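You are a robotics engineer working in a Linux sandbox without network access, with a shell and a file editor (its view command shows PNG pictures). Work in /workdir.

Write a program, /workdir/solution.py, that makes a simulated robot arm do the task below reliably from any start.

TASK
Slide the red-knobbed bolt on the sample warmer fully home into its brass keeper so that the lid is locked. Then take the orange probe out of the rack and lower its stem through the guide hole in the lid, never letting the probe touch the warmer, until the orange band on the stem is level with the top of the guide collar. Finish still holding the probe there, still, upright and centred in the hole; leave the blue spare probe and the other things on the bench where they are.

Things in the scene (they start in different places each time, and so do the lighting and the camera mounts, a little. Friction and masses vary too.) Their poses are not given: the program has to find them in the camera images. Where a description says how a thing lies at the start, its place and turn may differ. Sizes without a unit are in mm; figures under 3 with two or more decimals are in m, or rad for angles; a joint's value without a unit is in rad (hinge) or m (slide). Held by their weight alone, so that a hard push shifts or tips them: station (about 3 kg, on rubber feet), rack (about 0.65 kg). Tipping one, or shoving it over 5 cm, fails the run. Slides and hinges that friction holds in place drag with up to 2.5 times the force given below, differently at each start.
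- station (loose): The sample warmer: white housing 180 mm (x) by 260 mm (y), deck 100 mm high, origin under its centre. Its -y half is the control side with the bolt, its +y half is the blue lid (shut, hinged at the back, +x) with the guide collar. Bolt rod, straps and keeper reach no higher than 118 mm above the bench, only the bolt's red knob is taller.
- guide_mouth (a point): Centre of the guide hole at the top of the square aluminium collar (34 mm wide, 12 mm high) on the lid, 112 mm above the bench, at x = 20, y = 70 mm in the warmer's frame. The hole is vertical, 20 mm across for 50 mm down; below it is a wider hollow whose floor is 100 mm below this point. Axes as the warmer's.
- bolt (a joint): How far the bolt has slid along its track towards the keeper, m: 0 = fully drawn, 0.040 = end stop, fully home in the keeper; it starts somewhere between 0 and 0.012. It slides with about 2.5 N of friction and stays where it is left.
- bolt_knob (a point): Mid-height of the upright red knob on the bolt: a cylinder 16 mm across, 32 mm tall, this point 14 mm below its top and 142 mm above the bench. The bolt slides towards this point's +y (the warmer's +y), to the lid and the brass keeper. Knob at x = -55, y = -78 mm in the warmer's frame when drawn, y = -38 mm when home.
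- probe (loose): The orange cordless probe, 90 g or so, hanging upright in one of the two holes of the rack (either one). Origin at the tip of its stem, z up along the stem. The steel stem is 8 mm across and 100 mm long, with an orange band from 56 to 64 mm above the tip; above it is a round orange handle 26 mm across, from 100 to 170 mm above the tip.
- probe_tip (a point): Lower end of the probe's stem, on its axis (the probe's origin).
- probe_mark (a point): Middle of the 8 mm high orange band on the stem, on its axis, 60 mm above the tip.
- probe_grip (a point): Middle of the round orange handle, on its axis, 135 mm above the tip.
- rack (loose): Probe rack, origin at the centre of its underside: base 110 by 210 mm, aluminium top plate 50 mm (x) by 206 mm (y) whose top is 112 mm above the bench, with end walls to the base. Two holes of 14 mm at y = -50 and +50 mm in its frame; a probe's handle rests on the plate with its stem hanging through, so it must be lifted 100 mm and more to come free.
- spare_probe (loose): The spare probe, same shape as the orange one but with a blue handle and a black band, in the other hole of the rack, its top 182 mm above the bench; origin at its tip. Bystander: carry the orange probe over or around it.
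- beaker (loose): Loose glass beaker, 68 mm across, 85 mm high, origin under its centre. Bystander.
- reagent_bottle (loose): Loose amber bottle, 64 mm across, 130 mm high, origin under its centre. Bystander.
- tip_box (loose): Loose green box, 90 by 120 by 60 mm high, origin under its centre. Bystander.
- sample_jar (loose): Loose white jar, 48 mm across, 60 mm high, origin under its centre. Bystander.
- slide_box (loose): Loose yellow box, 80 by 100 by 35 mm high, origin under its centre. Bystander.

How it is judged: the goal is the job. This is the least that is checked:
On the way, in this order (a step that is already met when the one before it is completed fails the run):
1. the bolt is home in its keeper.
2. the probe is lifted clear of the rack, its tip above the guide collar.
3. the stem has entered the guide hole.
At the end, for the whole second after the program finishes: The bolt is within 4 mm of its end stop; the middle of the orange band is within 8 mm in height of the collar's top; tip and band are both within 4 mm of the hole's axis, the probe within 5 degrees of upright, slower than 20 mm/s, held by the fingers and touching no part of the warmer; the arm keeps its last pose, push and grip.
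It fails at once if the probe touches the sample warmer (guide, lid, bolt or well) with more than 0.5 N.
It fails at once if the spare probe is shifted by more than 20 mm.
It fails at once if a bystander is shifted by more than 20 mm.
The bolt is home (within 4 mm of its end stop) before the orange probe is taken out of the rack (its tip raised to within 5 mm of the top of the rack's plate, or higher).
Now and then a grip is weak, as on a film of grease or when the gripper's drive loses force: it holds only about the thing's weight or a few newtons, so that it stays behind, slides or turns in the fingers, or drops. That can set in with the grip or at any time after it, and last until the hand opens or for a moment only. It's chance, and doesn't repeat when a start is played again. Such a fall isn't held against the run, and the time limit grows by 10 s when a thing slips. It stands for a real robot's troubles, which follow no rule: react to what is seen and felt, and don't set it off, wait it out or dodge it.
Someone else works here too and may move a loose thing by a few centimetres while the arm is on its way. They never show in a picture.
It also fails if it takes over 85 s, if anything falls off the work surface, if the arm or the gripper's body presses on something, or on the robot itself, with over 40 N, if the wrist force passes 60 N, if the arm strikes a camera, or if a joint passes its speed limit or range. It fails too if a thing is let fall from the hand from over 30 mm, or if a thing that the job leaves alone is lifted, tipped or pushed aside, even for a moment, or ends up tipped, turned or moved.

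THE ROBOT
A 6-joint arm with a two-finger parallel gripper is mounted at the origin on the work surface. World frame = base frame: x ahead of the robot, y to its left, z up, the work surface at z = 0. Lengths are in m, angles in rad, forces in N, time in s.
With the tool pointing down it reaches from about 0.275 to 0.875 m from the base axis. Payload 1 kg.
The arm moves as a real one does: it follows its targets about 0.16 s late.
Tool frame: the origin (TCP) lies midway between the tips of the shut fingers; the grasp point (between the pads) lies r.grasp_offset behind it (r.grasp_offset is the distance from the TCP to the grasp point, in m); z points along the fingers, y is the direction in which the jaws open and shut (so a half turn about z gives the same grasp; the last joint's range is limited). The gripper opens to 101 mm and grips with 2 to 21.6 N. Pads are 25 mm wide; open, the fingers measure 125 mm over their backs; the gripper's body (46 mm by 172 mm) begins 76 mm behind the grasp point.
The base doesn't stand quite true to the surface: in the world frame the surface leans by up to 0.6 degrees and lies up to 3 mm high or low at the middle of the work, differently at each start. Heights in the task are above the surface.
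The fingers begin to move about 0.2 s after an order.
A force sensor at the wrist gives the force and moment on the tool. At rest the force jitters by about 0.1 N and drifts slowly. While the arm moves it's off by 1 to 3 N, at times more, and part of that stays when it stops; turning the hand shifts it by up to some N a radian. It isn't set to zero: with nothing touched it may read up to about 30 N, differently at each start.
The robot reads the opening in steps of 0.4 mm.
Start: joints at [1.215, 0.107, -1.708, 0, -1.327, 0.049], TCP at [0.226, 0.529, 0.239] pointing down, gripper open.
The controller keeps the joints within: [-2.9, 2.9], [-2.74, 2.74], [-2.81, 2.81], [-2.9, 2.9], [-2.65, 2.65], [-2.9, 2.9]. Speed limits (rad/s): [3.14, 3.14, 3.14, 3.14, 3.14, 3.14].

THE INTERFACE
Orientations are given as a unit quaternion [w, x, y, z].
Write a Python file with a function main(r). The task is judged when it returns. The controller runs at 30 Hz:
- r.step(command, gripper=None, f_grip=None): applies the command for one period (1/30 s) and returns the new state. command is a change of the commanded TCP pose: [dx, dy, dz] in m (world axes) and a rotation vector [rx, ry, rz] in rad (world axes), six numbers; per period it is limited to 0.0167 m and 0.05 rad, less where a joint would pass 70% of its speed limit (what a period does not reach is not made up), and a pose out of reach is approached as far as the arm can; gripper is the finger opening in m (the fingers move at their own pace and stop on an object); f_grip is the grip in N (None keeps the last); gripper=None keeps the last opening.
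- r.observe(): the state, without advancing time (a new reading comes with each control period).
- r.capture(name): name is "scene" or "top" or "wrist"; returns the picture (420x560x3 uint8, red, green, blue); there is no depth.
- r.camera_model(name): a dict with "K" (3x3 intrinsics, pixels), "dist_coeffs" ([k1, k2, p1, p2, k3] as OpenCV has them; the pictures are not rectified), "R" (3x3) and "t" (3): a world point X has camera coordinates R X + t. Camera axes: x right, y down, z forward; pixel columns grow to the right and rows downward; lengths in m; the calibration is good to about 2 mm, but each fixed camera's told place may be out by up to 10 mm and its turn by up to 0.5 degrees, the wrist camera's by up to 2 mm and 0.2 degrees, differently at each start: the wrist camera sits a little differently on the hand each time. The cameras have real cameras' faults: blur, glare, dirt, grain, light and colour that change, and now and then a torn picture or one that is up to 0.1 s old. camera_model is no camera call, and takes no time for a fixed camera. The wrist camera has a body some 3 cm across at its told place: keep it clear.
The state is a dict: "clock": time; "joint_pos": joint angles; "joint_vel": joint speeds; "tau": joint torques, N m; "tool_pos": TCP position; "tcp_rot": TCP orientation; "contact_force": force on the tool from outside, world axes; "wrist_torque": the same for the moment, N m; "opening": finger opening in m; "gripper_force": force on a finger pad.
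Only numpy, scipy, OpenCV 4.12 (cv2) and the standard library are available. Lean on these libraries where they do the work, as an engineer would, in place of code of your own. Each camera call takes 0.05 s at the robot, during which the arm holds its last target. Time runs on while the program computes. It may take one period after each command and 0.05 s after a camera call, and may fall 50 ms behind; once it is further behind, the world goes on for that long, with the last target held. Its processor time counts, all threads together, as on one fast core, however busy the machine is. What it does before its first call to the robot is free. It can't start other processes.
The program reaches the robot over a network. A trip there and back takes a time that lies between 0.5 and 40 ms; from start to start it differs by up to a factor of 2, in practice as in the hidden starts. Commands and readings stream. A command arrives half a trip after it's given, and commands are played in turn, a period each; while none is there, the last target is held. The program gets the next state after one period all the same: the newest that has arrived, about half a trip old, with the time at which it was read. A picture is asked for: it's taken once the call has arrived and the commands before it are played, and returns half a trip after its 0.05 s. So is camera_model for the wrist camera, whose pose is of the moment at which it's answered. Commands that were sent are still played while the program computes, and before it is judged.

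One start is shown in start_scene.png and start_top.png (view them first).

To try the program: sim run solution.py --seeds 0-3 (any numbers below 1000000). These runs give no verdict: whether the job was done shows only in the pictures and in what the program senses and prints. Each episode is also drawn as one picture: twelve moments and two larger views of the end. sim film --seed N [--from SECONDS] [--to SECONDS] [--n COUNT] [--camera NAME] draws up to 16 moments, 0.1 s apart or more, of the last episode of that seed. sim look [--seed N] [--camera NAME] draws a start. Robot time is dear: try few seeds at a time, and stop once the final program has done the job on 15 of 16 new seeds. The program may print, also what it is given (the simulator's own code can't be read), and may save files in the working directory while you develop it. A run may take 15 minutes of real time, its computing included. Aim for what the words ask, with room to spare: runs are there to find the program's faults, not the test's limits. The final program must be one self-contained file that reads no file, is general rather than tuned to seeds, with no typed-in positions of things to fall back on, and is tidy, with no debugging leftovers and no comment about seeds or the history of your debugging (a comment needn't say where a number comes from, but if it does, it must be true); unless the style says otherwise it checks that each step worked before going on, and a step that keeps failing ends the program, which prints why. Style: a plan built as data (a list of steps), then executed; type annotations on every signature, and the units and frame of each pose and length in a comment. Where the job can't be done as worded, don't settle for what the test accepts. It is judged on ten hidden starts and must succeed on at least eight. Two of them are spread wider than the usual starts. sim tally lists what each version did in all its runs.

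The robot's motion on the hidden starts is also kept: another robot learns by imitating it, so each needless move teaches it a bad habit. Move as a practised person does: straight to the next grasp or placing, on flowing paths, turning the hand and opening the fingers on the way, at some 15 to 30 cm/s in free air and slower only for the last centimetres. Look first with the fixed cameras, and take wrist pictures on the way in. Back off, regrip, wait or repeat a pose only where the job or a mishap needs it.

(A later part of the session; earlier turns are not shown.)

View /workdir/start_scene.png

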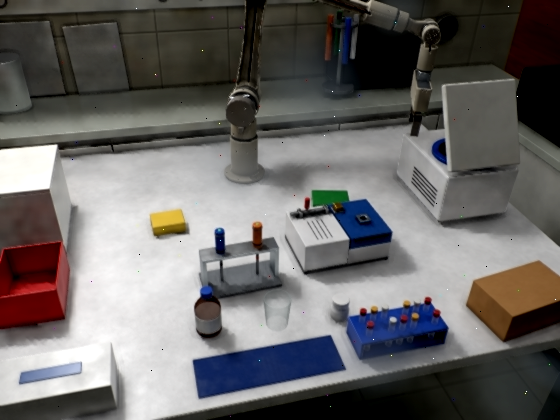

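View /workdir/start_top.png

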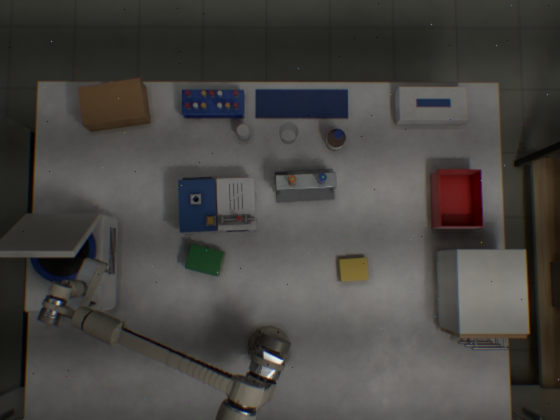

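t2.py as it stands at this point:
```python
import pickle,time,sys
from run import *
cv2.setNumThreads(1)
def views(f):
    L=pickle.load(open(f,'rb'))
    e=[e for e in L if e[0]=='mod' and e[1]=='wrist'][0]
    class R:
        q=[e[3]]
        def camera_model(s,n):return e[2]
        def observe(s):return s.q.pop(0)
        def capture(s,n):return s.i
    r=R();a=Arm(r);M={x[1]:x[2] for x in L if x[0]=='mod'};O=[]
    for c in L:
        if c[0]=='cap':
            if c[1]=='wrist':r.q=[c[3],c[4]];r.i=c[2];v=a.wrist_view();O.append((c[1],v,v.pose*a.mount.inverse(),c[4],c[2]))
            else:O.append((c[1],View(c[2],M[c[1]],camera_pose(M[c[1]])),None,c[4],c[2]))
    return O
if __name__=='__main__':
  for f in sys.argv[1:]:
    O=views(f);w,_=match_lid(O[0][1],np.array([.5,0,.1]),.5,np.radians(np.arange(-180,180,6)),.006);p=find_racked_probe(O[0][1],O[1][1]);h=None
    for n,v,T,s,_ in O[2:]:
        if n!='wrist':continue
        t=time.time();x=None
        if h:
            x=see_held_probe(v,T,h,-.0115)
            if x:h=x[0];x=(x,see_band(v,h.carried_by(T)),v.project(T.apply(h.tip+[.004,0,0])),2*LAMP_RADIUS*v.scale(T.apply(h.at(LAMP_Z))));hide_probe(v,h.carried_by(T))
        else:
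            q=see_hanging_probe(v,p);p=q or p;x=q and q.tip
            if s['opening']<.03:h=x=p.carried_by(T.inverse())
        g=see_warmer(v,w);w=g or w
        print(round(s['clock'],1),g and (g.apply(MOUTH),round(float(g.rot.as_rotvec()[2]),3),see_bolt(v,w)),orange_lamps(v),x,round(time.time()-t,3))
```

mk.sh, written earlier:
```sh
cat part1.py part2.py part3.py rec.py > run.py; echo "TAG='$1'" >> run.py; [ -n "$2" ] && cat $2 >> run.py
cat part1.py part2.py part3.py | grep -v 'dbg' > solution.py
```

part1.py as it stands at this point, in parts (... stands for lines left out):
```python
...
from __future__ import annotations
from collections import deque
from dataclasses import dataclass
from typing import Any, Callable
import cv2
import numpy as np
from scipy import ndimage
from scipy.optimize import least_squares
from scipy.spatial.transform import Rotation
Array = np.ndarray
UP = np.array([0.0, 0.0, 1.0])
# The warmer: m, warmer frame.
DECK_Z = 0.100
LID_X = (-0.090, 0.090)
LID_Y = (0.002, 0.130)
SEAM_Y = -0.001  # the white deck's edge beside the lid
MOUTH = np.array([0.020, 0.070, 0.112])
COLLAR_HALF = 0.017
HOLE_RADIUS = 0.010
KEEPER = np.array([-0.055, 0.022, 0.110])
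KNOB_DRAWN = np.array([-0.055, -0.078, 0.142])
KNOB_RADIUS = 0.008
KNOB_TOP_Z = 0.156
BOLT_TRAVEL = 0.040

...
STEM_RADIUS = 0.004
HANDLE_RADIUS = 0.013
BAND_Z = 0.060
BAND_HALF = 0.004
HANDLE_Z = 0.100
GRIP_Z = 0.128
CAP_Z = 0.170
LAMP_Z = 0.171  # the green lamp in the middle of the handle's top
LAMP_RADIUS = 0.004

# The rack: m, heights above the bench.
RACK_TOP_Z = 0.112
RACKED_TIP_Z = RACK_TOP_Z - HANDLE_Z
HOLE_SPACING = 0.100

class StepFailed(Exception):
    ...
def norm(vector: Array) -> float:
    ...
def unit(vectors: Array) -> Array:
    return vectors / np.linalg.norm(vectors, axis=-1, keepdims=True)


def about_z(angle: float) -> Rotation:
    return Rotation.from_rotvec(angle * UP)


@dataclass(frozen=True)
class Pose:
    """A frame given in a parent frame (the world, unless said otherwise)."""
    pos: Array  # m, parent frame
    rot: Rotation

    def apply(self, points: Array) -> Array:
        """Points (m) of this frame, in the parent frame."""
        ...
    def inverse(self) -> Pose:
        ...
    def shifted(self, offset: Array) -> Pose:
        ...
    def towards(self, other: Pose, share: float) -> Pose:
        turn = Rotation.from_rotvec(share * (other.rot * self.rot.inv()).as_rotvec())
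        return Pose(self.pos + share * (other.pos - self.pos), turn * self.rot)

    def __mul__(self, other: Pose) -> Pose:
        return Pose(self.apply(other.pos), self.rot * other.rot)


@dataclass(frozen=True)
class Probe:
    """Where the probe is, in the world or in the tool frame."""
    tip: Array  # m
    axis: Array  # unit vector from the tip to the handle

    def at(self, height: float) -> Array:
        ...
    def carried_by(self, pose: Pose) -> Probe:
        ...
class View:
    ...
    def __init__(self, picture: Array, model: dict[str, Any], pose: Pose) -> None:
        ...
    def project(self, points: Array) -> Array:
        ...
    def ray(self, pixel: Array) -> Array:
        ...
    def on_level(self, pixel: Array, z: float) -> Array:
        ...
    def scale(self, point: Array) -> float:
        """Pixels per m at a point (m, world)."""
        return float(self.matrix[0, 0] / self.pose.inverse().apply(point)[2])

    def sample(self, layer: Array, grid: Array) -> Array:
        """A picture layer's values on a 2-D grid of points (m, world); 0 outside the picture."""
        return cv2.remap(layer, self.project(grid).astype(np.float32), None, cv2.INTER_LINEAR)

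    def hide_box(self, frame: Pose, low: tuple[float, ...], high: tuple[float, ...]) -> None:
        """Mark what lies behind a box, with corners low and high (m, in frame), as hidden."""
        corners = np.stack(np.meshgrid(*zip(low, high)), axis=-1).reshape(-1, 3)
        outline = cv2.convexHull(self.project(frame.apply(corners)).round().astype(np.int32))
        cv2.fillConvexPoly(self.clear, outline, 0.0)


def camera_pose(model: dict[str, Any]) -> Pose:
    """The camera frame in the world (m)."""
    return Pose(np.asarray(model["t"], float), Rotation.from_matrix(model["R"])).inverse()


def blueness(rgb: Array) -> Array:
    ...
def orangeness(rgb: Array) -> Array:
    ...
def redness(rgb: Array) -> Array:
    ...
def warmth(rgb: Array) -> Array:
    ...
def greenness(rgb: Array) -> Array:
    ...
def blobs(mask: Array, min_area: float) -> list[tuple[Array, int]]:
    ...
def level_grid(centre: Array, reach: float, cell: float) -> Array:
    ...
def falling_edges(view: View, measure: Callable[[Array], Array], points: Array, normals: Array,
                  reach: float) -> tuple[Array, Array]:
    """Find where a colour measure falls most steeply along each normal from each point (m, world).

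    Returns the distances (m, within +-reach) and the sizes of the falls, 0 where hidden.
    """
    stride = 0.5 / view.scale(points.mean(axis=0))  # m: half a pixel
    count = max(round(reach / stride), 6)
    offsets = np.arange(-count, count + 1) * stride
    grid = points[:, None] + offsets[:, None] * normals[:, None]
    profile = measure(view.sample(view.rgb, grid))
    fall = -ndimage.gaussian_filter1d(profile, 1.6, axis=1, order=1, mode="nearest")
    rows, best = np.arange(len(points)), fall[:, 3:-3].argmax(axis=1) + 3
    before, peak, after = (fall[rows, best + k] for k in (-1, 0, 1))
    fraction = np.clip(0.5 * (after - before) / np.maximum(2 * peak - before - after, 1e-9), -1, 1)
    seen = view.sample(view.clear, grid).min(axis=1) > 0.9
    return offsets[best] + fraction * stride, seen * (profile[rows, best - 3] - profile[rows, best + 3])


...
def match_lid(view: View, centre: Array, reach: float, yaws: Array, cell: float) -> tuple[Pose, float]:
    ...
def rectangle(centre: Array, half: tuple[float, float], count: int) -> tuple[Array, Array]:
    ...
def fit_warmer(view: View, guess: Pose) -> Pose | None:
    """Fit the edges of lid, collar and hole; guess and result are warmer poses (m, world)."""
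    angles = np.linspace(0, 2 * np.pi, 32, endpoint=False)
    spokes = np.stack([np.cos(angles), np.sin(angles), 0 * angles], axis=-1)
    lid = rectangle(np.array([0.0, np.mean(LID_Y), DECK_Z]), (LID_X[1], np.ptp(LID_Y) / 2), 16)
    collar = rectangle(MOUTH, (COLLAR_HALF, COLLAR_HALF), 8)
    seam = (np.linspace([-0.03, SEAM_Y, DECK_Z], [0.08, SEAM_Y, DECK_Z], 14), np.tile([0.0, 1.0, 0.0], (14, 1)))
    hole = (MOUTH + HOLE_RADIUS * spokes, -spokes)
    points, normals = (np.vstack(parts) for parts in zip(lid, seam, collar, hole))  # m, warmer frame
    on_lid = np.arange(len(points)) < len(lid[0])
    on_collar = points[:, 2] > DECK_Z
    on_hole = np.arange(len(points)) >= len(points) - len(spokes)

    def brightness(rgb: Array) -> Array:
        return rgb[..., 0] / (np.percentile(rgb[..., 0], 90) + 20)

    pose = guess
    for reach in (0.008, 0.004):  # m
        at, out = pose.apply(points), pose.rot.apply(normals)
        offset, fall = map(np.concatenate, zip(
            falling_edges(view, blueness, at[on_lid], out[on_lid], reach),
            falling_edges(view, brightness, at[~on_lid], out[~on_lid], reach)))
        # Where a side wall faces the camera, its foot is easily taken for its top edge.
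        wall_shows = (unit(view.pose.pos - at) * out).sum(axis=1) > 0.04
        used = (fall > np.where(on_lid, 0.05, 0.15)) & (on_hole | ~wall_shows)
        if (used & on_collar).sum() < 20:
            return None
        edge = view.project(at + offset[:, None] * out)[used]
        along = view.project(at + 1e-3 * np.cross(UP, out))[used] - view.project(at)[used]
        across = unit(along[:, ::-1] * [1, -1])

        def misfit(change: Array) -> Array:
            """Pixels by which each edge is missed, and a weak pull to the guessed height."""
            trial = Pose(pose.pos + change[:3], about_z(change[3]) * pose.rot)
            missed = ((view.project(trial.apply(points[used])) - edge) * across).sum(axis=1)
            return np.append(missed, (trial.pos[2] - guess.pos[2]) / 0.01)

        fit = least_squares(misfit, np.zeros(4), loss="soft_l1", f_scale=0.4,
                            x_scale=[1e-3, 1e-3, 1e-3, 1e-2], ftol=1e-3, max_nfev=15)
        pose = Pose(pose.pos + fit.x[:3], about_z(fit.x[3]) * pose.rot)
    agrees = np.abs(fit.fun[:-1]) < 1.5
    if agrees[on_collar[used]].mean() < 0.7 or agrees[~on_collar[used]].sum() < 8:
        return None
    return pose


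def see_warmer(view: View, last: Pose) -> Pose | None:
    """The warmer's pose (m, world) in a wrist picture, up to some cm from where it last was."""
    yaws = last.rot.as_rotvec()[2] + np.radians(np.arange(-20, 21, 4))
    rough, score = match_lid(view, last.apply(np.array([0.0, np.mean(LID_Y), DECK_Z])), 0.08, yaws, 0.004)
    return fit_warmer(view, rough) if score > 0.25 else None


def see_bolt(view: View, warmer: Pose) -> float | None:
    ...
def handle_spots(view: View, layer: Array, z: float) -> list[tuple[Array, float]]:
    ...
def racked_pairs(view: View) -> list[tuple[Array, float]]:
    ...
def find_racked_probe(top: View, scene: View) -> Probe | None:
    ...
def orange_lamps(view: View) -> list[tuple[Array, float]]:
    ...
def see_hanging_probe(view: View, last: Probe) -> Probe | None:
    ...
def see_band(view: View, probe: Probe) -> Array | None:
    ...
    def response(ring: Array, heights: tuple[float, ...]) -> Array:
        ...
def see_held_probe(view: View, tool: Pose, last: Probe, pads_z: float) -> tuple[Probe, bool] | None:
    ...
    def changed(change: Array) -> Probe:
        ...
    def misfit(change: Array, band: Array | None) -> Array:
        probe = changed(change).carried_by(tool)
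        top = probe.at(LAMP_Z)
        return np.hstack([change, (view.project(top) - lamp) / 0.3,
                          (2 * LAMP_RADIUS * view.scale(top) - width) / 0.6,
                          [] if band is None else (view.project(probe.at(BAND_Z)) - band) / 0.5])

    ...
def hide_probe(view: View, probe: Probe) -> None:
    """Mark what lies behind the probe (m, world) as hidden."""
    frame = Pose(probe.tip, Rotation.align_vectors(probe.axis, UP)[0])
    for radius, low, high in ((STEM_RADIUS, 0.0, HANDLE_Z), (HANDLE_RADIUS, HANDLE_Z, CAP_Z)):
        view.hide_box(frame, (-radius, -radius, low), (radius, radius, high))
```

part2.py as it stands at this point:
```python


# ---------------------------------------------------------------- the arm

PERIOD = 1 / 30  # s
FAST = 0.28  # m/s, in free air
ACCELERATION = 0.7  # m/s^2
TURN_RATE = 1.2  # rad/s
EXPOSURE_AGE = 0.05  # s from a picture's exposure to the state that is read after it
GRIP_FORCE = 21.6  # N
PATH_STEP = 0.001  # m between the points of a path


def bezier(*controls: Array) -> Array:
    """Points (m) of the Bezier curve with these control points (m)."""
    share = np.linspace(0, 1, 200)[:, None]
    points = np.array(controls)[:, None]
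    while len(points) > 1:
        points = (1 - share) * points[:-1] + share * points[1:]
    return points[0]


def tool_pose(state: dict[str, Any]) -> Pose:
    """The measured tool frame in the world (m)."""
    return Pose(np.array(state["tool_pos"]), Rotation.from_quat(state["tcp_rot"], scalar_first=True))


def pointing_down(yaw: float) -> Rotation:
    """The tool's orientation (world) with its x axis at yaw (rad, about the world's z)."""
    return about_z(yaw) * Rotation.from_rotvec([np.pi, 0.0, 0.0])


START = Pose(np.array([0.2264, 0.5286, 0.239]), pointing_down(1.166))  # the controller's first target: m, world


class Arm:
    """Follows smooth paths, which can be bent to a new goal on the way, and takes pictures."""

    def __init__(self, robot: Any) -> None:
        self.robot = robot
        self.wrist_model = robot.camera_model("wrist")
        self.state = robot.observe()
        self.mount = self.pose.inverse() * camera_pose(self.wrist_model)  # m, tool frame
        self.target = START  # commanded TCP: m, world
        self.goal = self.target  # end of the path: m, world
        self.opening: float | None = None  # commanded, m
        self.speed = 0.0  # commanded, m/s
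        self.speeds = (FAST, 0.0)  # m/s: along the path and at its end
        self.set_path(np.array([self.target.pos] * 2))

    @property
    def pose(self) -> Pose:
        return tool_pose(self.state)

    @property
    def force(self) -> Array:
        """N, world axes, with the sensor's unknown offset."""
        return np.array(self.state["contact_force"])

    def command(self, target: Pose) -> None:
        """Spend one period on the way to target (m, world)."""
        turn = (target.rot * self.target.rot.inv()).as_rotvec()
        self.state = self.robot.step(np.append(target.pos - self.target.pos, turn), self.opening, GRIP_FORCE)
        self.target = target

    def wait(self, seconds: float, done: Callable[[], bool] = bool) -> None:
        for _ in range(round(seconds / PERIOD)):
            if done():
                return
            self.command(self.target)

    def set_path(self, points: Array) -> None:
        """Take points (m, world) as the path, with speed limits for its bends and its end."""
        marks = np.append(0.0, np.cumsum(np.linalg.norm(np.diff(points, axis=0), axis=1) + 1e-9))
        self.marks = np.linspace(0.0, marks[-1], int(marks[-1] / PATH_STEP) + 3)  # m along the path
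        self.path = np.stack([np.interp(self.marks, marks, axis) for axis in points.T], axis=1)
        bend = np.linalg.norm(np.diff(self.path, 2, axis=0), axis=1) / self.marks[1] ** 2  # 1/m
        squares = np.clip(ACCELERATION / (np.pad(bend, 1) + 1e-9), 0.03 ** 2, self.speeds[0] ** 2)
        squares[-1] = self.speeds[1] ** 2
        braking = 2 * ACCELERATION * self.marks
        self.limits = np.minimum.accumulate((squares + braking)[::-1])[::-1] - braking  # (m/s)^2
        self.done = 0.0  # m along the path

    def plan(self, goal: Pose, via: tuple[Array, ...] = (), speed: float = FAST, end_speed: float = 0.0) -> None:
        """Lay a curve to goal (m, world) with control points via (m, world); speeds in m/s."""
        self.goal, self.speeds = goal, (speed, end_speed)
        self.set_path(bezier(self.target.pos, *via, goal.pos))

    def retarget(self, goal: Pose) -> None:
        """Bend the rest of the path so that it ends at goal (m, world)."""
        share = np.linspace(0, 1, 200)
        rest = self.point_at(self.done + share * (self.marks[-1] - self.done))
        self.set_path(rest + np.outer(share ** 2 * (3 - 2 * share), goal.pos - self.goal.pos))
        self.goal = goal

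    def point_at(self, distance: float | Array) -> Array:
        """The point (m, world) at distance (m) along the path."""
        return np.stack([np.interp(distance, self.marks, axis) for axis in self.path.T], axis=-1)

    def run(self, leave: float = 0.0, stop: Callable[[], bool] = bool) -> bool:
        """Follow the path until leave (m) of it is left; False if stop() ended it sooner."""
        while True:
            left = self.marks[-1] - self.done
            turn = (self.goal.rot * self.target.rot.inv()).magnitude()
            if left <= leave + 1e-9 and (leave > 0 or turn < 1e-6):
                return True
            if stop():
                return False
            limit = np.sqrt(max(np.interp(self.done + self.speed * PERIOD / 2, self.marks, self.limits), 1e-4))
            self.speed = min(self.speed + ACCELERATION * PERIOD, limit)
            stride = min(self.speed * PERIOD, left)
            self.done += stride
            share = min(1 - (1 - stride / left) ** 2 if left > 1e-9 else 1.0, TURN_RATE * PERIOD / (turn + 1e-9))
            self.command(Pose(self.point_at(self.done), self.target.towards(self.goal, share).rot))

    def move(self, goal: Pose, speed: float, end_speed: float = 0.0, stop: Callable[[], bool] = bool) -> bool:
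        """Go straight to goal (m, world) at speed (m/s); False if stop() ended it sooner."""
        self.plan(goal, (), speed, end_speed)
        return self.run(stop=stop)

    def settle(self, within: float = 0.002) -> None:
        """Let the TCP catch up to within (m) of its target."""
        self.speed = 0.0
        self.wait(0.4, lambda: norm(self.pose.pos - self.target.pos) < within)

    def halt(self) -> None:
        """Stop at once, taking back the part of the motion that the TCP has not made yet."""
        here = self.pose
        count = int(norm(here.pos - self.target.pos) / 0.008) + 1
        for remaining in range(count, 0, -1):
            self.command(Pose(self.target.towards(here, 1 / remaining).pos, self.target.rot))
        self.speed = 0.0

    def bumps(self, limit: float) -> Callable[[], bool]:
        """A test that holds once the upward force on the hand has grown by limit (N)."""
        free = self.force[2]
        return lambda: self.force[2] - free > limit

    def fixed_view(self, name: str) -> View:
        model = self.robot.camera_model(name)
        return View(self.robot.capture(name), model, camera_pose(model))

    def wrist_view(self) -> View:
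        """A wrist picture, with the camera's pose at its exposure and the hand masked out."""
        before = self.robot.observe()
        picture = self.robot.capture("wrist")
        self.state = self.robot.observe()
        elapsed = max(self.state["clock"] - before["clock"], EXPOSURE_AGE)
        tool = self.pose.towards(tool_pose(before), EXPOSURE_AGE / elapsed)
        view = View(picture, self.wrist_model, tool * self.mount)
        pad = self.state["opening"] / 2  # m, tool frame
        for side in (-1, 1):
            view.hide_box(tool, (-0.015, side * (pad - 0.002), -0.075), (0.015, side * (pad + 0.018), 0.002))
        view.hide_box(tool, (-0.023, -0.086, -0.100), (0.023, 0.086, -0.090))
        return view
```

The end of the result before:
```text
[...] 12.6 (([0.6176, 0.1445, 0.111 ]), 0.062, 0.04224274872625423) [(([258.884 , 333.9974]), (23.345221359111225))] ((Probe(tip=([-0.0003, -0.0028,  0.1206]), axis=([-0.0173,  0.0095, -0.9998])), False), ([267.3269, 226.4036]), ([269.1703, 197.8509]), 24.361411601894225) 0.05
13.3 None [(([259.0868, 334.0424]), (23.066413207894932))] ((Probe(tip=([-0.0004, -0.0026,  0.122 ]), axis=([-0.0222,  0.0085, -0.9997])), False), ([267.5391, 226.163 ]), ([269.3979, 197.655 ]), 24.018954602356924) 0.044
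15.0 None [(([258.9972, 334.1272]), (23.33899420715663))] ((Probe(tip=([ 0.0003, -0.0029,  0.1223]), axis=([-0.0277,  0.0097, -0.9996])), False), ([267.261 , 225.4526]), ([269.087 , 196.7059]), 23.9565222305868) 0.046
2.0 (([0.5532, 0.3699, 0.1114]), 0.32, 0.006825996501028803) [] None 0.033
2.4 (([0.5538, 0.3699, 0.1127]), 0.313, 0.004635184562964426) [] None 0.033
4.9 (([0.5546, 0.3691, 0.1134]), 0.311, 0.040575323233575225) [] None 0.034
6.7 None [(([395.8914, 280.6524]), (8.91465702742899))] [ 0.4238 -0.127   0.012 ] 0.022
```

```bash
cd /workdir; python3 - <<'E'
s=open('part1.py').read()
s=s.replace("LAMP_RADIUS = 0.004","LAMP_RADIUS = 0.0037  # as it appears in the pictures").replace("- width) / 0.6","- width) / 1.0")
open('part1.py','w').write(s)
E
sh mk.sh b; sed -i 's/^        if (used & on_collar).sum() < 20:/        print("   used",used[:64].sum(),used[64:78].sum(),used[78:110].sum(),used[110:].sum())\n&/; s/^    agrees = np.abs(fit.fun\[:-1\]) < 1.5/&; print("   res",fit.nfev,fit.x,fit.fun.round(1).tolist() if agrees.mean()<.85 else "")/; s/^    return fit_warmer(view, rough)/    print("  score",score,rough.apply(MOUTH),rough.rot.as_rotvec()[2]) if score>.1 else 0\n&/' run.py;python3 t2.py d/a_[47]*.pkl | sed 's/array//g;s/np.float64//g' | grep -v None$ | cut -c1-700
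```

```text
  score 0.56630987 [0.6244 0.203  0.112 ] -0.2443460952792062
   used 22 9 8 27
   used 22 9 8 32
   res 3 [ 0.0001  0.0002 -0.0006  0.0011] 
2.4 (([0.6239, 0.2021, 0.1099]), -0.28, 0.0067858138419624875) [] None 0.033
  score 0.5574098 [0.6239 0.2021 0.1099] -0.28013472013732704
   used 14 14 24 32
   used 16 14 24 32
   res 3 [-0.0001  0.0001 -0.0001 -0.0011] 
2.8 (([0.6238, 0.2   , 0.1128]), -0.29, 0.007903837936975258) [] None 0.03
  score 0.44094113 [0.6398 0.192  0.1128] -0.29026927651518647
   used 12 10 16 32
   used 12 10 16 32
   res 2 [ 0.      0.     -0.      0.0002] [-0.0, -0.1, -0.2, -0.3, -0.5, -0.2, -1.2, -1.2, 0.1, 0.3, 0.1, -0.0, -0.1, -0.3, -0.4, -0.2, 0.1, 0.0, -0.1, -0.1, 0.4, 0.2, -0.3, -0.4, -0.5, -0.4, -0.4, -0.4, -0.4, 1.2, 0.0, -0.2, -0.1, 0.2, -0.1, -0.1, 0.2, 0.3, -4.0, -3.8, -3.6, -1.8, -1.6, -1.3, -0.9, -2.5, -1.6, -1.5, -0.4, -2.5, -1.8, -2.0, -1.7, -1.3, -0.9, -0.5, -1.6, -1.5, -1.0, -1.0, -2.0, -2.3, -2.4, -2.9, -3.1, -2.8, -2.9, -2.7, -3.6, -3.1, 0.0]
5.3 None [] None 0.029
7.4 None [(([426.4436, 183.6408]), (9.497929905280298))] [ 0.5458 -0.3392  0.012 ] 0.02
7.8 None [(([283.5543, 239.6263]), (11.11777472940684))] [ 0.5434 -0.3189  0.012 ] 0.02
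9.8 None [(([259.8172, 331.7133]), (23.30157984310322))] Probe(tip=([ 0.0001, -0.0006,  0.1167]), axis=([ 0.0013,  0.0004, -1.    ])) 0.019
10.6 None [(([259.7253, 331.7659]), (23.098156821514987))] ((Probe(tip=([-0.0019, -0.0016,  0.1184]), axis=([ 0.006 ,  0.0054, -1.    ])), False), ([268.5805, 228.079 ]), ([270.4889, 200.4694]), 23.092994053985535) 0.039
  score 0.6627346 [0.6398 0.196  0.1128] -0.29026927651518647
   used 35 10 16 32
   used 35 12 16 32
   res 3 [-0.0001  0.0002 -0.0003 -0.0015] 
12.9 (([0.6402, 0.1952, 0.1112]), -0.28, 0.009232043202096932) [(([259.5956, 331.731 ]), (23.197990017090902))] ((Probe(tip=([-0.0021, -0.0018,  0.1185]), axis=([ 0.0068,  0.0064, -1.    ])), False), ([268.354 , 228.2372]), ([270.2333, 200.6625]), 23.064069105792463) 0.048
  score 0.509443 [0.6402 0.1912 0.1112] -0.27980239099171106
   used 36 0 14 21
   used 36 0 18 22
   res 3 [-0.      0.0001 -0.0001 -0.0003] 
13.9 (([0.6399, 0.1915, 0.1137]), -0.291, 0.013991678036757424) [(([259.7588, 331.7179]), (23.37784542060486))] ((Probe(tip=([-0.0019, -0.0019,  0.1183]), axis=([ 0.0068,  0.0075, -0.9999])), False), ([268.2613, 227.853 ]), ([270.0823, 200.5308]), 23.120310133459363) 0.048
  score 0.44419426 [0.6399 0.1915 0.1137] -0.29099788681040556
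   used 33 0 7 0
15.6 None [(([260.0391, 331.731 ]), (23.586482111119253))] ((Probe(tip=([-0.0017, -0.002 ,  0.1179]), axis=([ 0.0068,  0.0086, -0.9999])), False), ([268.2317, 227.6669]), ([269.9812, 200.346 ]), 23.20943616695418) 0.04
  score 0.69840455 [0.6178 0.1387 0.112 ] 0.03490658503988661
   used 30 12 16 32
   used 30 12 16 32
   res 3 [ 0.0001  0.     -0.      0.0008] 
2.8 (([0.6183, 0.1413, 0.1109]), 0.061, 0.0067046180166956265) [] None 0.03
  score 0.649009 [0.6183 0.1413 0.1109] 0.06058842601439332
   used 13 14 24 32
   used 16 14 24 32
   res 3 [ 0.      0.     -0.0001  0.0004] 
3.2 (([0.6184, 0.1405, 0.1123]), 0.055, 0.006934328507968365) [] None 0.028
  score 0.53767824 [0.6184 0.1405 0.1123] 0.055058900700388665
   used 6 12 24 32
   used 9 12 24 32
   res 3 [ 0.0001  0.     -0.      0.0004] [-0.1, -0.1, -0.1, -0.1, -0.2, -0.6, 0.0, -0.2, -0.2, 0.1, -0.0, 0.1, -0.0, 0.1, -0.0, 0.0, -0.1, -0.1, -0.1, -0.0, -0.1, -0.7, -0.6, -0.6, -0.5, -0.4, -0.4, -0.4, -0.0, -1.6, -1.5, -1.4, -1.3, 0.0, 0.1, 0.1, -0.1, 0.1, 0.3, 0.1, 0.3, 0.0, 0.1, -0.0, 0.0, -3.0, -2.2, -2.5, -0.8, -0.7, -0.6, -1.1, -0.7, -1.8, -1.4, -1.5, -1.0, -0.4, -0.4, -1.2, -1.3, -1.1, -1.4, -1.6, -1.7, -1.7, -1.7, -2.4, -1.9, -2.4, -2.3, -3.0, -4.8, -3.7, -4.0, -4.2, -3.5, 0.1]
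5.7 None [] None 0.028
7.6 None [(([373.716 , 231.6667]), (9.337473201948237))] [ 0.5341 -0.3274  0.012 ] 0.02
8.0 None [(([287.6792, 234.7132]), (10.879595185384842))] [ 0.5346 -0.3267  0.012 ] 0.019
9.7 None [(([259.1076, 334.1426]), (22.96484311977454))] Probe(tip=([-0.0006, -0.0009,  0.1166]), axis=([ 0.0009,  0.0008, -1.    ])) 0.019
10.5 None [(([259.0835, 334.1367]), (23.015079351395237))] ((Probe(tip=([ 0.0001, -0.0024,  0.1165]), axis=([-0.0029,  0.0092, -1.    ])), False), ([267.3953, 226.2781]), ([269.4782, 198.5543]), 23.520518322795127) 0.036
  score 0.7205108 [0.6184 0.1445 0.1123] 0.055058900700388665
   used 36 12 16 32
   used 36 12 16 32
   res 2 [-0.     -0.      0.     -0.0001] 
12.6 (([0.6176, 0.1444, 0.1111]), 0.062, 0.04231346296233592) [(([258.884 , 333.9974]), (23.345221359111225))] ((Probe(tip=([ 0.    , -0.0026,  0.1167]), axis=([-0.003 ,  0.0103, -0.9999])), False), ([267.3921, 226.5559]), ([269.1989, 198.5897]), 23.473520168456) 0.043
  score 0.4976875 [0.6176 0.1404 0.1111] 0.06201225231472174
   used 35 0 12 15
   used 36 0 21 21
   res 3 [-0.0004  0.0001  0.0006 -0.005 ] 
13.3 (([0.6177, 0.1407, 0.1133]), 0.056, 0.04496746774549757) [(([259.0868, 334.0424]), (23.066413207894932))] ((Probe(tip=([ 0.0003, -0.0026,  0.1167]), axis=([-0.0046,  0.0103, -0.9999])), False), ([267.4846, 226.3006]), ([269.2664, 198.2644]), 23.47505600783899) 0.043
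  score 0.43621978 [0.6217 0.1407 0.1133] 0.05571105899314492
   used 34 0 8 0
15.0 None [(([258.9972, 334.1272]), (23.33899420715663))] ((Probe(tip=([ 0.0007, -0.0022,  0.1164]), axis=([-0.006 ,  0.0083, -0.9999])), False), ([267.8208, 225.6929]), ([269.6875, 197.8421]), 23.54872502086394) 0.037
```

```bash
cd /workdir; python3 - <<'E'
s=open('part1.py').read()
a=s.index("    def hide_box");b=s.index("def camera_pose")
s=s[:a]+'''    def hide(self, points: Array) -> None:
        """Mark what lies behind the convex body spanned by points (m, world) as hidden."""
        cv2.fillConvexPoly(self.clear, cv2.convexHull(self.project(points).round().astype(np.int32)), 0.0)


'''+s[b:]
s=s.replace('''@dataclass(frozen=True)
class Pose''','''def box(low: tuple[float, ...], high: tuple[float, ...]) -> Array:
    """The eight corners (m) of the box between the corners low and high (m)."""
    return np.stack(np.meshgrid(*zip(low, high)), axis=-1).reshape(-1, 3)


def spokes(axis: Array, count: int) -> Array:
    """Unit vectors spread evenly around an axis."""
    angles = np.linspace(0, 2 * np.pi, count, endpoint=False)
    return Rotation.align_vectors(axis, UP)[0].apply(np.stack([np.cos(angles), np.sin(angles), 0 * angles], axis=-1))


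@dataclass(frozen=True)
class Pose''')
a=s.index("    frame = Pose(probe.tip")
s=s[:a]+'''    ring = spokes(probe.axis, 12)
    for radius, ends in ((STEM_RADIUS, (0.0, HANDLE_Z)), (HANDLE_RADIUS, (HANDLE_Z, CAP_Z))):
        view.hide(np.vstack([probe.at(end) + (radius + 0.0005) * ring for end in ends]))
'''
s=s.replace('''    angles = np.linspace(0, 2 * np.pi, 32, endpoint=False)
    spokes = np.stack([np.cos(angles), np.sin(angles), 0 * angles], axis=-1)
''','''    ring = spokes(UP, 32)
''').replace("(MOUTH + HOLE_RADIUS * spokes, -spokes)","(MOUTH + MOUTH_RADIUS * ring, -ring)").replace("len(spokes)","len(ring)").replace("HOLE_RADIUS = 0.010","MOUTH_RADIUS = 0.0106  # the hole with its chamfer")
s=s.replace('''    fall = -ndimage.gaussian_filter1d(profile, 1.6, axis=1, order=1, mode="nearest")
''','''    clear = view.sample(view.clear, grid) > 0.9
    fall = -ndimage.gaussian_filter1d(profile, 1.6, axis=1, order=1, mode="nearest") * clear
''').replace("seen = view.sample(view.clear, grid).min(axis=1) > 0.9","seen = clear[:, count] & clear[rows, best - 3] & clear[rows, best + 3]")
s=s.replace(".sum() < 20:",".sum() < 16:").replace("< 1.5\n    if agrees","< max(1.5, 0.001 * view.scale(pose.apply(MOUTH)))  # pixels\n    if agrees")
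s=s.replace("np.arange(-20, 21, 4)","np.arange(-15, 16, 5)")
open('part1.py','w').write(s)
s=open('part2.py').read()
s=s.replace("view.hide_box(tool, (-0.015, side * (pad - 0.002), -0.075), (0.015, side * (pad + 0.018), 0.002))","view.hide(tool.apply(box((-0.015, side * (pad - 0.002), -0.075), (0.015, side * (pad + 0.018), 0.002))))").replace("view.hide_box(tool, (-0.023, -0.086, -0.100), (0.023, 0.086, -0.090))","view.hide(tool.apply(box((-0.023, -0.086, -0.100), (0.023, 0.086, -0.090))))")
open('part2.py','w').write(s)
E
sh mk.sh b; python3 t2.py d/a_[47]*.pkl d/p1*| sed 's/array//g;s/np.float64//g' | cut -c1-90 | grep -v '^[0-9.]* None'; sim run run.py --seeds 1-6 | sed 's/array//g'
```

```text
2.4 (([0.6238, 0.2021, 0.1095]), -0.282, 0.006658891308133727) [] None 0.025
2.8 (([0.6237, 0.2002, 0.1121]), -0.292, 0.007607737223683256) [] None 0.025
5.3 (([0.6403, 0.1917, 0.1132]), -0.294, 0.01014718675641084) [] None 0.024
12.9 (([0.64  , 0.1954, 0.1107]), -0.282, 0.008782464912509794) [(([259.5956, 331.731 ]), 
13.9 (([0.6398, 0.1916, 0.1137]), -0.291, 0.01386744345369724) [(([259.7588, 331.7179]), (
15.6 (([0.6402, 0.1917, 0.113 ]), -0.287, 0.017766536698485727) [(([260.0391, 331.731 ]), 
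2.8 (([0.6182, 0.1414, 0.1106]), 0.061, 0.006616536220962949) [] None 0.024
3.2 (([0.6183, 0.1406, 0.1121]), 0.054, 0.006806867211145304) [] None 0.022
5.7 (([0.6186, 0.1397, 0.1129]), 0.055, 0.04017137403470332) [] None 0.023
12.6 (([0.6175, 0.1447, 0.1105]), 0.061, 0.041985495765771576) [(([258.884 , 333.9974]), (
13.3 (([0.6175, 0.1408, 0.1134]), 0.056, 0.044964367711467085) [(([259.0868, 334.0424]), (
15.0 (([0.6182, 0.1404, 0.1132]), 0.053, None) [(([258.9972, 334.1272]), (23.3389942071566
3.5 (([0.5389, 0.2367, 0.1157]), -0.341, 0.0046065315912360155) [] None 0.022
3.9 (([0.5385, 0.2361, 0.118 ]), -0.342, 0.005330015649006023) [] None 0.021
4.5 (([0.5388, 0.2358, 0.1183]), -0.342, 0.00548623086271037) [] None 0.021
5.8 (([0.5394, 0.2348, 0.1185]), -0.34, 0.005772460182808289) [] None 0.022
7.8 (([0.5381, 0.2358, 0.1174]), -0.341, 0.011108959492689405) [] None 0.023
9.1 (([0.5387, 0.2352, 0.1183]), -0.335, 0.01301698951453499) [] None 0.022
seed 1: ran (15.54 s, 0.16 s of it while the program computed)
  peaks (forces smoothed over 0.04 s; joint_speed as a share of its limit): {'wrist_N': 9.99, 'joint_speed': 0.19}
  printed:
    0.02 survey [0.5478 0.388  0.112 ] 0.8828 [ 0.4189 -0.1121  0.012 ]
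    1.93 warmer None
    1.93 bolt None
    2.34 warmer (([0.5532, 0.3703, 0.1117]), 0.312)
    2.34 bolt 0.004
    2.78 warmer (([0.5544, 0.3697, 0.1141]), 0.313)
    2.78 bolt 0.0052
    3.50 warmer (([0.5545, 0.3692, 0.1139]), 0.31)
    3.50 bolt 0.0053
    4.47 warmer (([0.5548, 0.3688, 0.1138]), 0.31)
    4.47 bolt 0.0408
    4.47 push True 6.4787 8.7353 0.0379
    6.42 probe [ 0.4235 -0.1268  0.012 ]
    6.83 probe [ 0.4242 -0.1252  0.012 ]
    7.78 probe [ 0.424  -0.1279  0.012 ]
    8.57 probe [ 0.4227 -0.1234  0.012 ]
    9.52 held (Probe(tip=([-0.0023, -0.0028,  0.117 ]), axis=([ 0.0047,  0.0001, -1.    ])), False)
    11.70 held (Probe(tip=([-0.0021, -0.003 ,  0.1167]), axis=([ 0.0039,  0.0012, -1.    ])), False)
    11.70 warmer (([0.5524, 0.3702, 0.111 ]), 0.316)
    12.48 held (Probe(tip=([-0.0017, -0.0026,  0.1164]), axis=([ 0.0034, -0.0008, -1.    ])), False)
    12.48 warmer (([0.5534, 0.3694, 0.1122]), 0.317)
    14.17 held (Probe(tip=([-0.0015, -0.0022,  0.1161]), axis=([ 0.0037, -0.0029, -1.    ])), False)
    14.17 warmer (([0.5541, 0.3695, 0.1113]), 0.314)
    14.17 final [-0.0012 -0.0005 -0.0594] [-0.0011 -0.0004  0.0006]
    Done: the bolt is home and the probe is held in the guide.
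    /workdir/d/b_8117.pkl
seed 2: ran (17.26 s, 0.16 s of it while the program computed)
  peaks (forces smoothed over 0.04 s; joint_speed as a share of its limit): {'wrist_N': 9.96, 'joint_speed': 0.26}; upsets: ['station was moved 19 mm at 2.9 s']
  printed:
    0.03 survey [0.6403 0.2016 0.112 ] 0.8574 [ 0.5587 -0.3213  0.012 ]
    2.36 warmer (([0.6242, 0.2015, 0.1103]), -0.284)
    2.36 bolt 0.0071
    2.76 warmer (([0.6241, 0.2005, 0.1117]), -0.292)
    2.76 bolt 0.0072
    3.45 warmer (([0.6405, 0.1917, 0.1135]), -0.292)
    3.45 bolt 0.0079
    'reach the knob' failed, trying again: the knob is not in front of the pad
    4.12 warmer (([0.641 , 0.1911, 0.1138]), -0.293)
    4.12 bolt 0.0079
    4.84 warmer (([0.6407, 0.1915, 0.1138]), -0.291)
    4.84 bolt 0.0079
    5.88 warmer (([0.6407, 0.1917, 0.1133]), -0.293)
    5.88 bolt 0.0403
    5.88 push True 5.7746 8.4762 0.0382
    8.07 probe [ 0.5432 -0.318   0.012 ]
    8.47 probe [ 0.5435 -0.3195  0.012 ]
    9.43 probe [ 0.5438 -0.32    0.012 ]
    10.22 probe [ 0.5444 -0.3194  0.012 ]
    11.18 held (Probe(tip=([-0.0011, -0.0017,  0.1177]), axis=([ 0.0043,  0.0063, -1.    ])), False)
    13.40 held (Probe(tip=([-0.0013, -0.0021,  0.118 ]), axis=([ 0.0049,  0.0083, -1.    ])), False)
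    13.40 warmer (([0.6397, 0.1928, 0.1124]), -0.283)
    14.16 held (Probe(tip=([-0.0012, -0.0021,  0.1177]), axis=([ 0.005 ,  0.0083, -1.    ])), False)
    14.16 warmer (([0.6397, 0.1918, 0.1132]), -0.292)
    15.88 held (Probe(tip=([-0.0013, -0.002 ,  0.1177]), axis=([ 0.0058,  0.0083, -0.9999])), False)
    15.88 warmer (([0.6403, 0.1916, 0.1135]), -0.288)
    15.88 final [-0.001  -0.0003 -0.0607] [-0.0009 -0.0003 -0.0007]
    Done: the bolt is home and the probe is held in the guide.
    /workdir/d/b_4205.pkl
seed 3: ran (15.67 s, 0.18 s of it while the program computed)
  peaks (forces smoothed over 0.04 s; joint_speed as a share of its limit): {'wrist_N': 9.62, 'joint_speed': 0.21}; upsets: ['station was moved 25 mm at 2.4 s']
  printed:
    0.02 survey [0.6335 0.1081 0.112 ] 0.8929 [ 0.5372 -0.3405  0.012 ]
    2.79 warmer (([0.6184, 0.1413, 0.1105]), 0.06)
    2.79 bolt 0.0066
    3.24 warmer (([0.619 , 0.141 , 0.1117]), 0.055)
    3.24 bolt 0.0068
    3.89 warmer (([0.6188, 0.14  , 0.1131]), 0.056)
    3.89 bolt 0.008
    4.84 warmer (([0.6186, 0.1397, 0.1129]), 0.056)
    4.84 bolt 0.0404
    4.84 push True 5.8612 8.2536 0.0382
    6.79 probe [ 0.5342 -0.3276  0.012 ]
    7.17 probe [ 0.5341 -0.326   0.012 ]
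    8.12 probe [ 0.5348 -0.3273  0.012 ]
    8.90 probe [ 0.5347 -0.3252  0.012 ]
    9.84 held (Probe(tip=([ 0.0009, -0.0017,  0.1162]), axis=([-0.0031,  0.0047, -1.    ])), False)
    11.89 held (Probe(tip=([ 0.001 , -0.0018,  0.1162]), axis=([-0.0039,  0.0047, -1.    ])), False)
    11.89 warmer (([0.6178, 0.1433, 0.111 ]), 0.064)
    12.64 held (Probe(tip=([ 0.0011, -0.0019,  0.1164]), axis=([-0.0048,  0.0058, -1.    ])), False)
    12.64 warmer (([0.6181, 0.1395, 0.1135]), 0.061)
    14.28 held (Probe(tip=([ 0.001 , -0.002 ,  0.1166]), axis=([-0.0049,  0.0058, -1.    ])), False)
    14.28 warmer (([0.6185, 0.1391, 0.1134]), 0.057)
    14.28 final [-0.0012  0.0003 -0.0605] [-0.0011  0.0003 -0.0005]
    Done: the bolt is home and the probe is held in the guide.
    /workdir/d/b_7284.pkl
seed 4: ran (16.15 s, 0.17 s of it while the program computed)
  peaks (forces smoothed over 0.04 s; joint_speed as a share of its limit): {'wrist_N': 11.77, 'joint_speed': 0.23}
  printed:
    0.03 survey [0.6763 0.1236 0.112 ] 0.8562 [ 0.5078 -0.3054  0.012 ]
    2.67 warmer None
    2.67 bolt None
    3.06 warmer (([0.6832, 0.1303, 0.1122]), -0.294)
    3.06 bolt 0.0106
    3.59 warmer (([0.6836, 0.1293, 0.114 ]), -0.296)
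    3.59 bolt 0.011
    4.29 warmer (([0.684 , 0.1304, 0.1121]), -0.297)
    4.29 bolt 0.0117
    5.25 warmer (([0.6836, 0.1286, 0.114 ]), -0.297)
    5.25 bolt 0.0394
    5.25 push True 7.1234 9.1172 0.0394
    7.21 probe [ 0.5137 -0.3028  0.012 ]
    7.60 probe [ 0.5138 -0.3021  0.012 ]
    8.53 probe [ 0.5132 -0.3026  0.012 ]
    9.33 probe [ 0.5136 -0.3008  0.012 ]
    10.29 held (Probe(tip=([-0.0009, -0.0006,  0.1156]), axis=([ 0.0033, -0.0042, -1.    ])), False)
    12.32 held (Probe(tip=([-0.0008, -0.0013,  0.1157]), axis=([ 0.003 , -0.0001, -1.    ])), False)
    12.32 warmer (([0.6824, 0.1302, 0.1127]), -0.292)
    13.07 held (Probe(tip=([-0.0005, -0.0011,  0.1154]), axis=([ 0.0024, -0.001 , -1.    ])), False)
    13.07 warmer (([0.683 , 0.1292, 0.1156]), -0.296)
    14.78 held (Probe(tip=([-0.0002, -0.0009,  0.1151]), axis=([ 0.0018, -0.002 , -1.    ])), False)
    14.78 warmer (([0.6832, 0.1288, 0.1154]), -0.296)
    14.78 final [-0.0003 -0.0001 -0.06  ] [-0.0003 -0.      0.    ]
    Done: the bolt is home and the probe is held in the guide.
    /workdir/d/b_4860.pkl
seed 5: ran (15.91 s, 0.16 s of it while the program computed)
  peaks (forces smoothed over 0.04 s; joint_speed as a share of its limit): {'wrist_N': 11.27, 'joint_speed': 0.25}
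  printed:
    0.03 survey [0.6104 0.2158 0.112 ] 0.8579 [ 0.3985 -0.2433  0.012 ]
    2.33 warmer None
    2.33 bolt None
    2.72 warmer (([0.6084, 0.2185, 0.1129]), -0.153)
    2.72 bolt 0.0049
    3.45 warmer (([0.6092, 0.2181, 0.1136]), -0.155)
    3.45 bolt 0.0062
    4.72 warmer (([0.6092, 0.218 , 0.1126]), -0.162)
    4.72 bolt 0.0396
    4.72 push True 8.1486 10.2234 0.0377
    6.78 probe [ 0.4014 -0.2402  0.012 ]
    7.17 probe [ 0.402  -0.2409  0.012 ]
    8.12 probe [ 0.4024 -0.2427  0.012 ]
    8.93 probe [ 0.4031 -0.2408  0.012 ]
    9.89 held (Probe(tip=([-0.0021, -0.001 ,  0.1186]), axis=([ 0.0076,  0.0028, -1.    ])), False)
    12.05 held (Probe(tip=([-0.0019, -0.0019,  0.1188]), axis=([ 0.0056,  0.0081, -1.    ])), False)
    12.05 warmer (([0.6079, 0.219 , 0.112 ]), -0.15)
    12.84 held (Probe(tip=([-0.0018, -0.0013,  0.1188]), axis=([ 0.005,  0.005, -1.   ])), False)
    12.84 warmer (([0.6085, 0.2178, 0.1136]), -0.152)
    14.53 held (Probe(tip=([-0.0015, -0.0013,  0.1188]), axis=([ 0.0033,  0.0051, -1.    ])), False)
    14.53 warmer (([0.609 , 0.2177, 0.1127]), -0.148)
    14.53 final [-0.0005 -0.0002 -0.0595] [-0.0005 -0.0002  0.0005]
    Done: the bolt is home and the probe is held in the guide.
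    /workdir/d/b_0971.pkl
seed 6: ran (15.42 s, 0.16 s of it while the program computed)
  peaks (forces smoothed over 0.04 s; joint_speed as a share of its limit): {'wrist_N': 11.01, 'joint_speed': 0.26}
  printed:
    0.02 survey [0.5203 0.2839 0.112 ] 0.8869 [ 0.6292 -0.2052  0.012 ]
    1.96 warmer None
    1.96 bolt None
    2.34 warmer (([0.5205, 0.2901, 0.1172]), -0.089)
    2.34 bolt 0.001
    3.09 warmer (([0.5211, 0.2889, 0.1184]), -0.093)
    3.09 bolt 0.0024
    4.31 warmer (([0.5211, 0.2884, 0.1185]), -0.093)
    4.31 bolt 0.0402
    4.31 push True 7.4514 9.9546 0.0399
    6.53 probe [ 0.6222 -0.1955  0.012 ]
    6.88 probe [ 0.622  -0.1942  0.012 ]
    7.83 probe [ 0.6209 -0.1953  0.012 ]
    8.61 probe [ 0.6212 -0.1937  0.012 ]
    9.56 held (Probe(tip=([-0.0013, -0.0008,  0.1158]), axis=([ 0.0037,  0.0013, -1.    ])), False)
    11.68 held (Probe(tip=([-0.0013, -0.0014,  0.1153]), axis=([ 0.0053,  0.0043, -1.    ])), False)
    11.68 warmer (([0.5185, 0.2908, 0.1142]), -0.092)
    12.43 held (Probe(tip=([-0.0009, -0.0004,  0.1145]), axis=([ 0.0068, -0.0009, -1.    ])), False)
    12.43 warmer (([0.5203, 0.2891, 0.119 ]), -0.094)
    14.04 held (Probe(tip=([-0.001 , -0.0005,  0.1143]), axis=([ 0.0084,  0.0001, -1.    ])), False)
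    14.04 warmer (([0.5206, 0.2888, 0.1189]), -0.088)
    14.04 final [-0.0011 -0.     -0.06  ] [-0.0009 -0.     -0.    ]
    Done: the bolt is home and the probe is held in the guide.
    /workdir/d/b_8568.pkl
seed 1 drawn, picture: /workdir/pics/film_12_1.png
seed 2 drawn, picture: /workdir/pics/film_12_2.png
seed 3 drawn, picture: /workdir/pics/film_12_3.png
seed 4 drawn, picture: /workdir/pics/film_12_4.png
seed 5 drawn, picture: /workdir/pics/film_12_5.png
seed 6 drawn, picture: /workdir/pics/film_12_6.png
6 run
```

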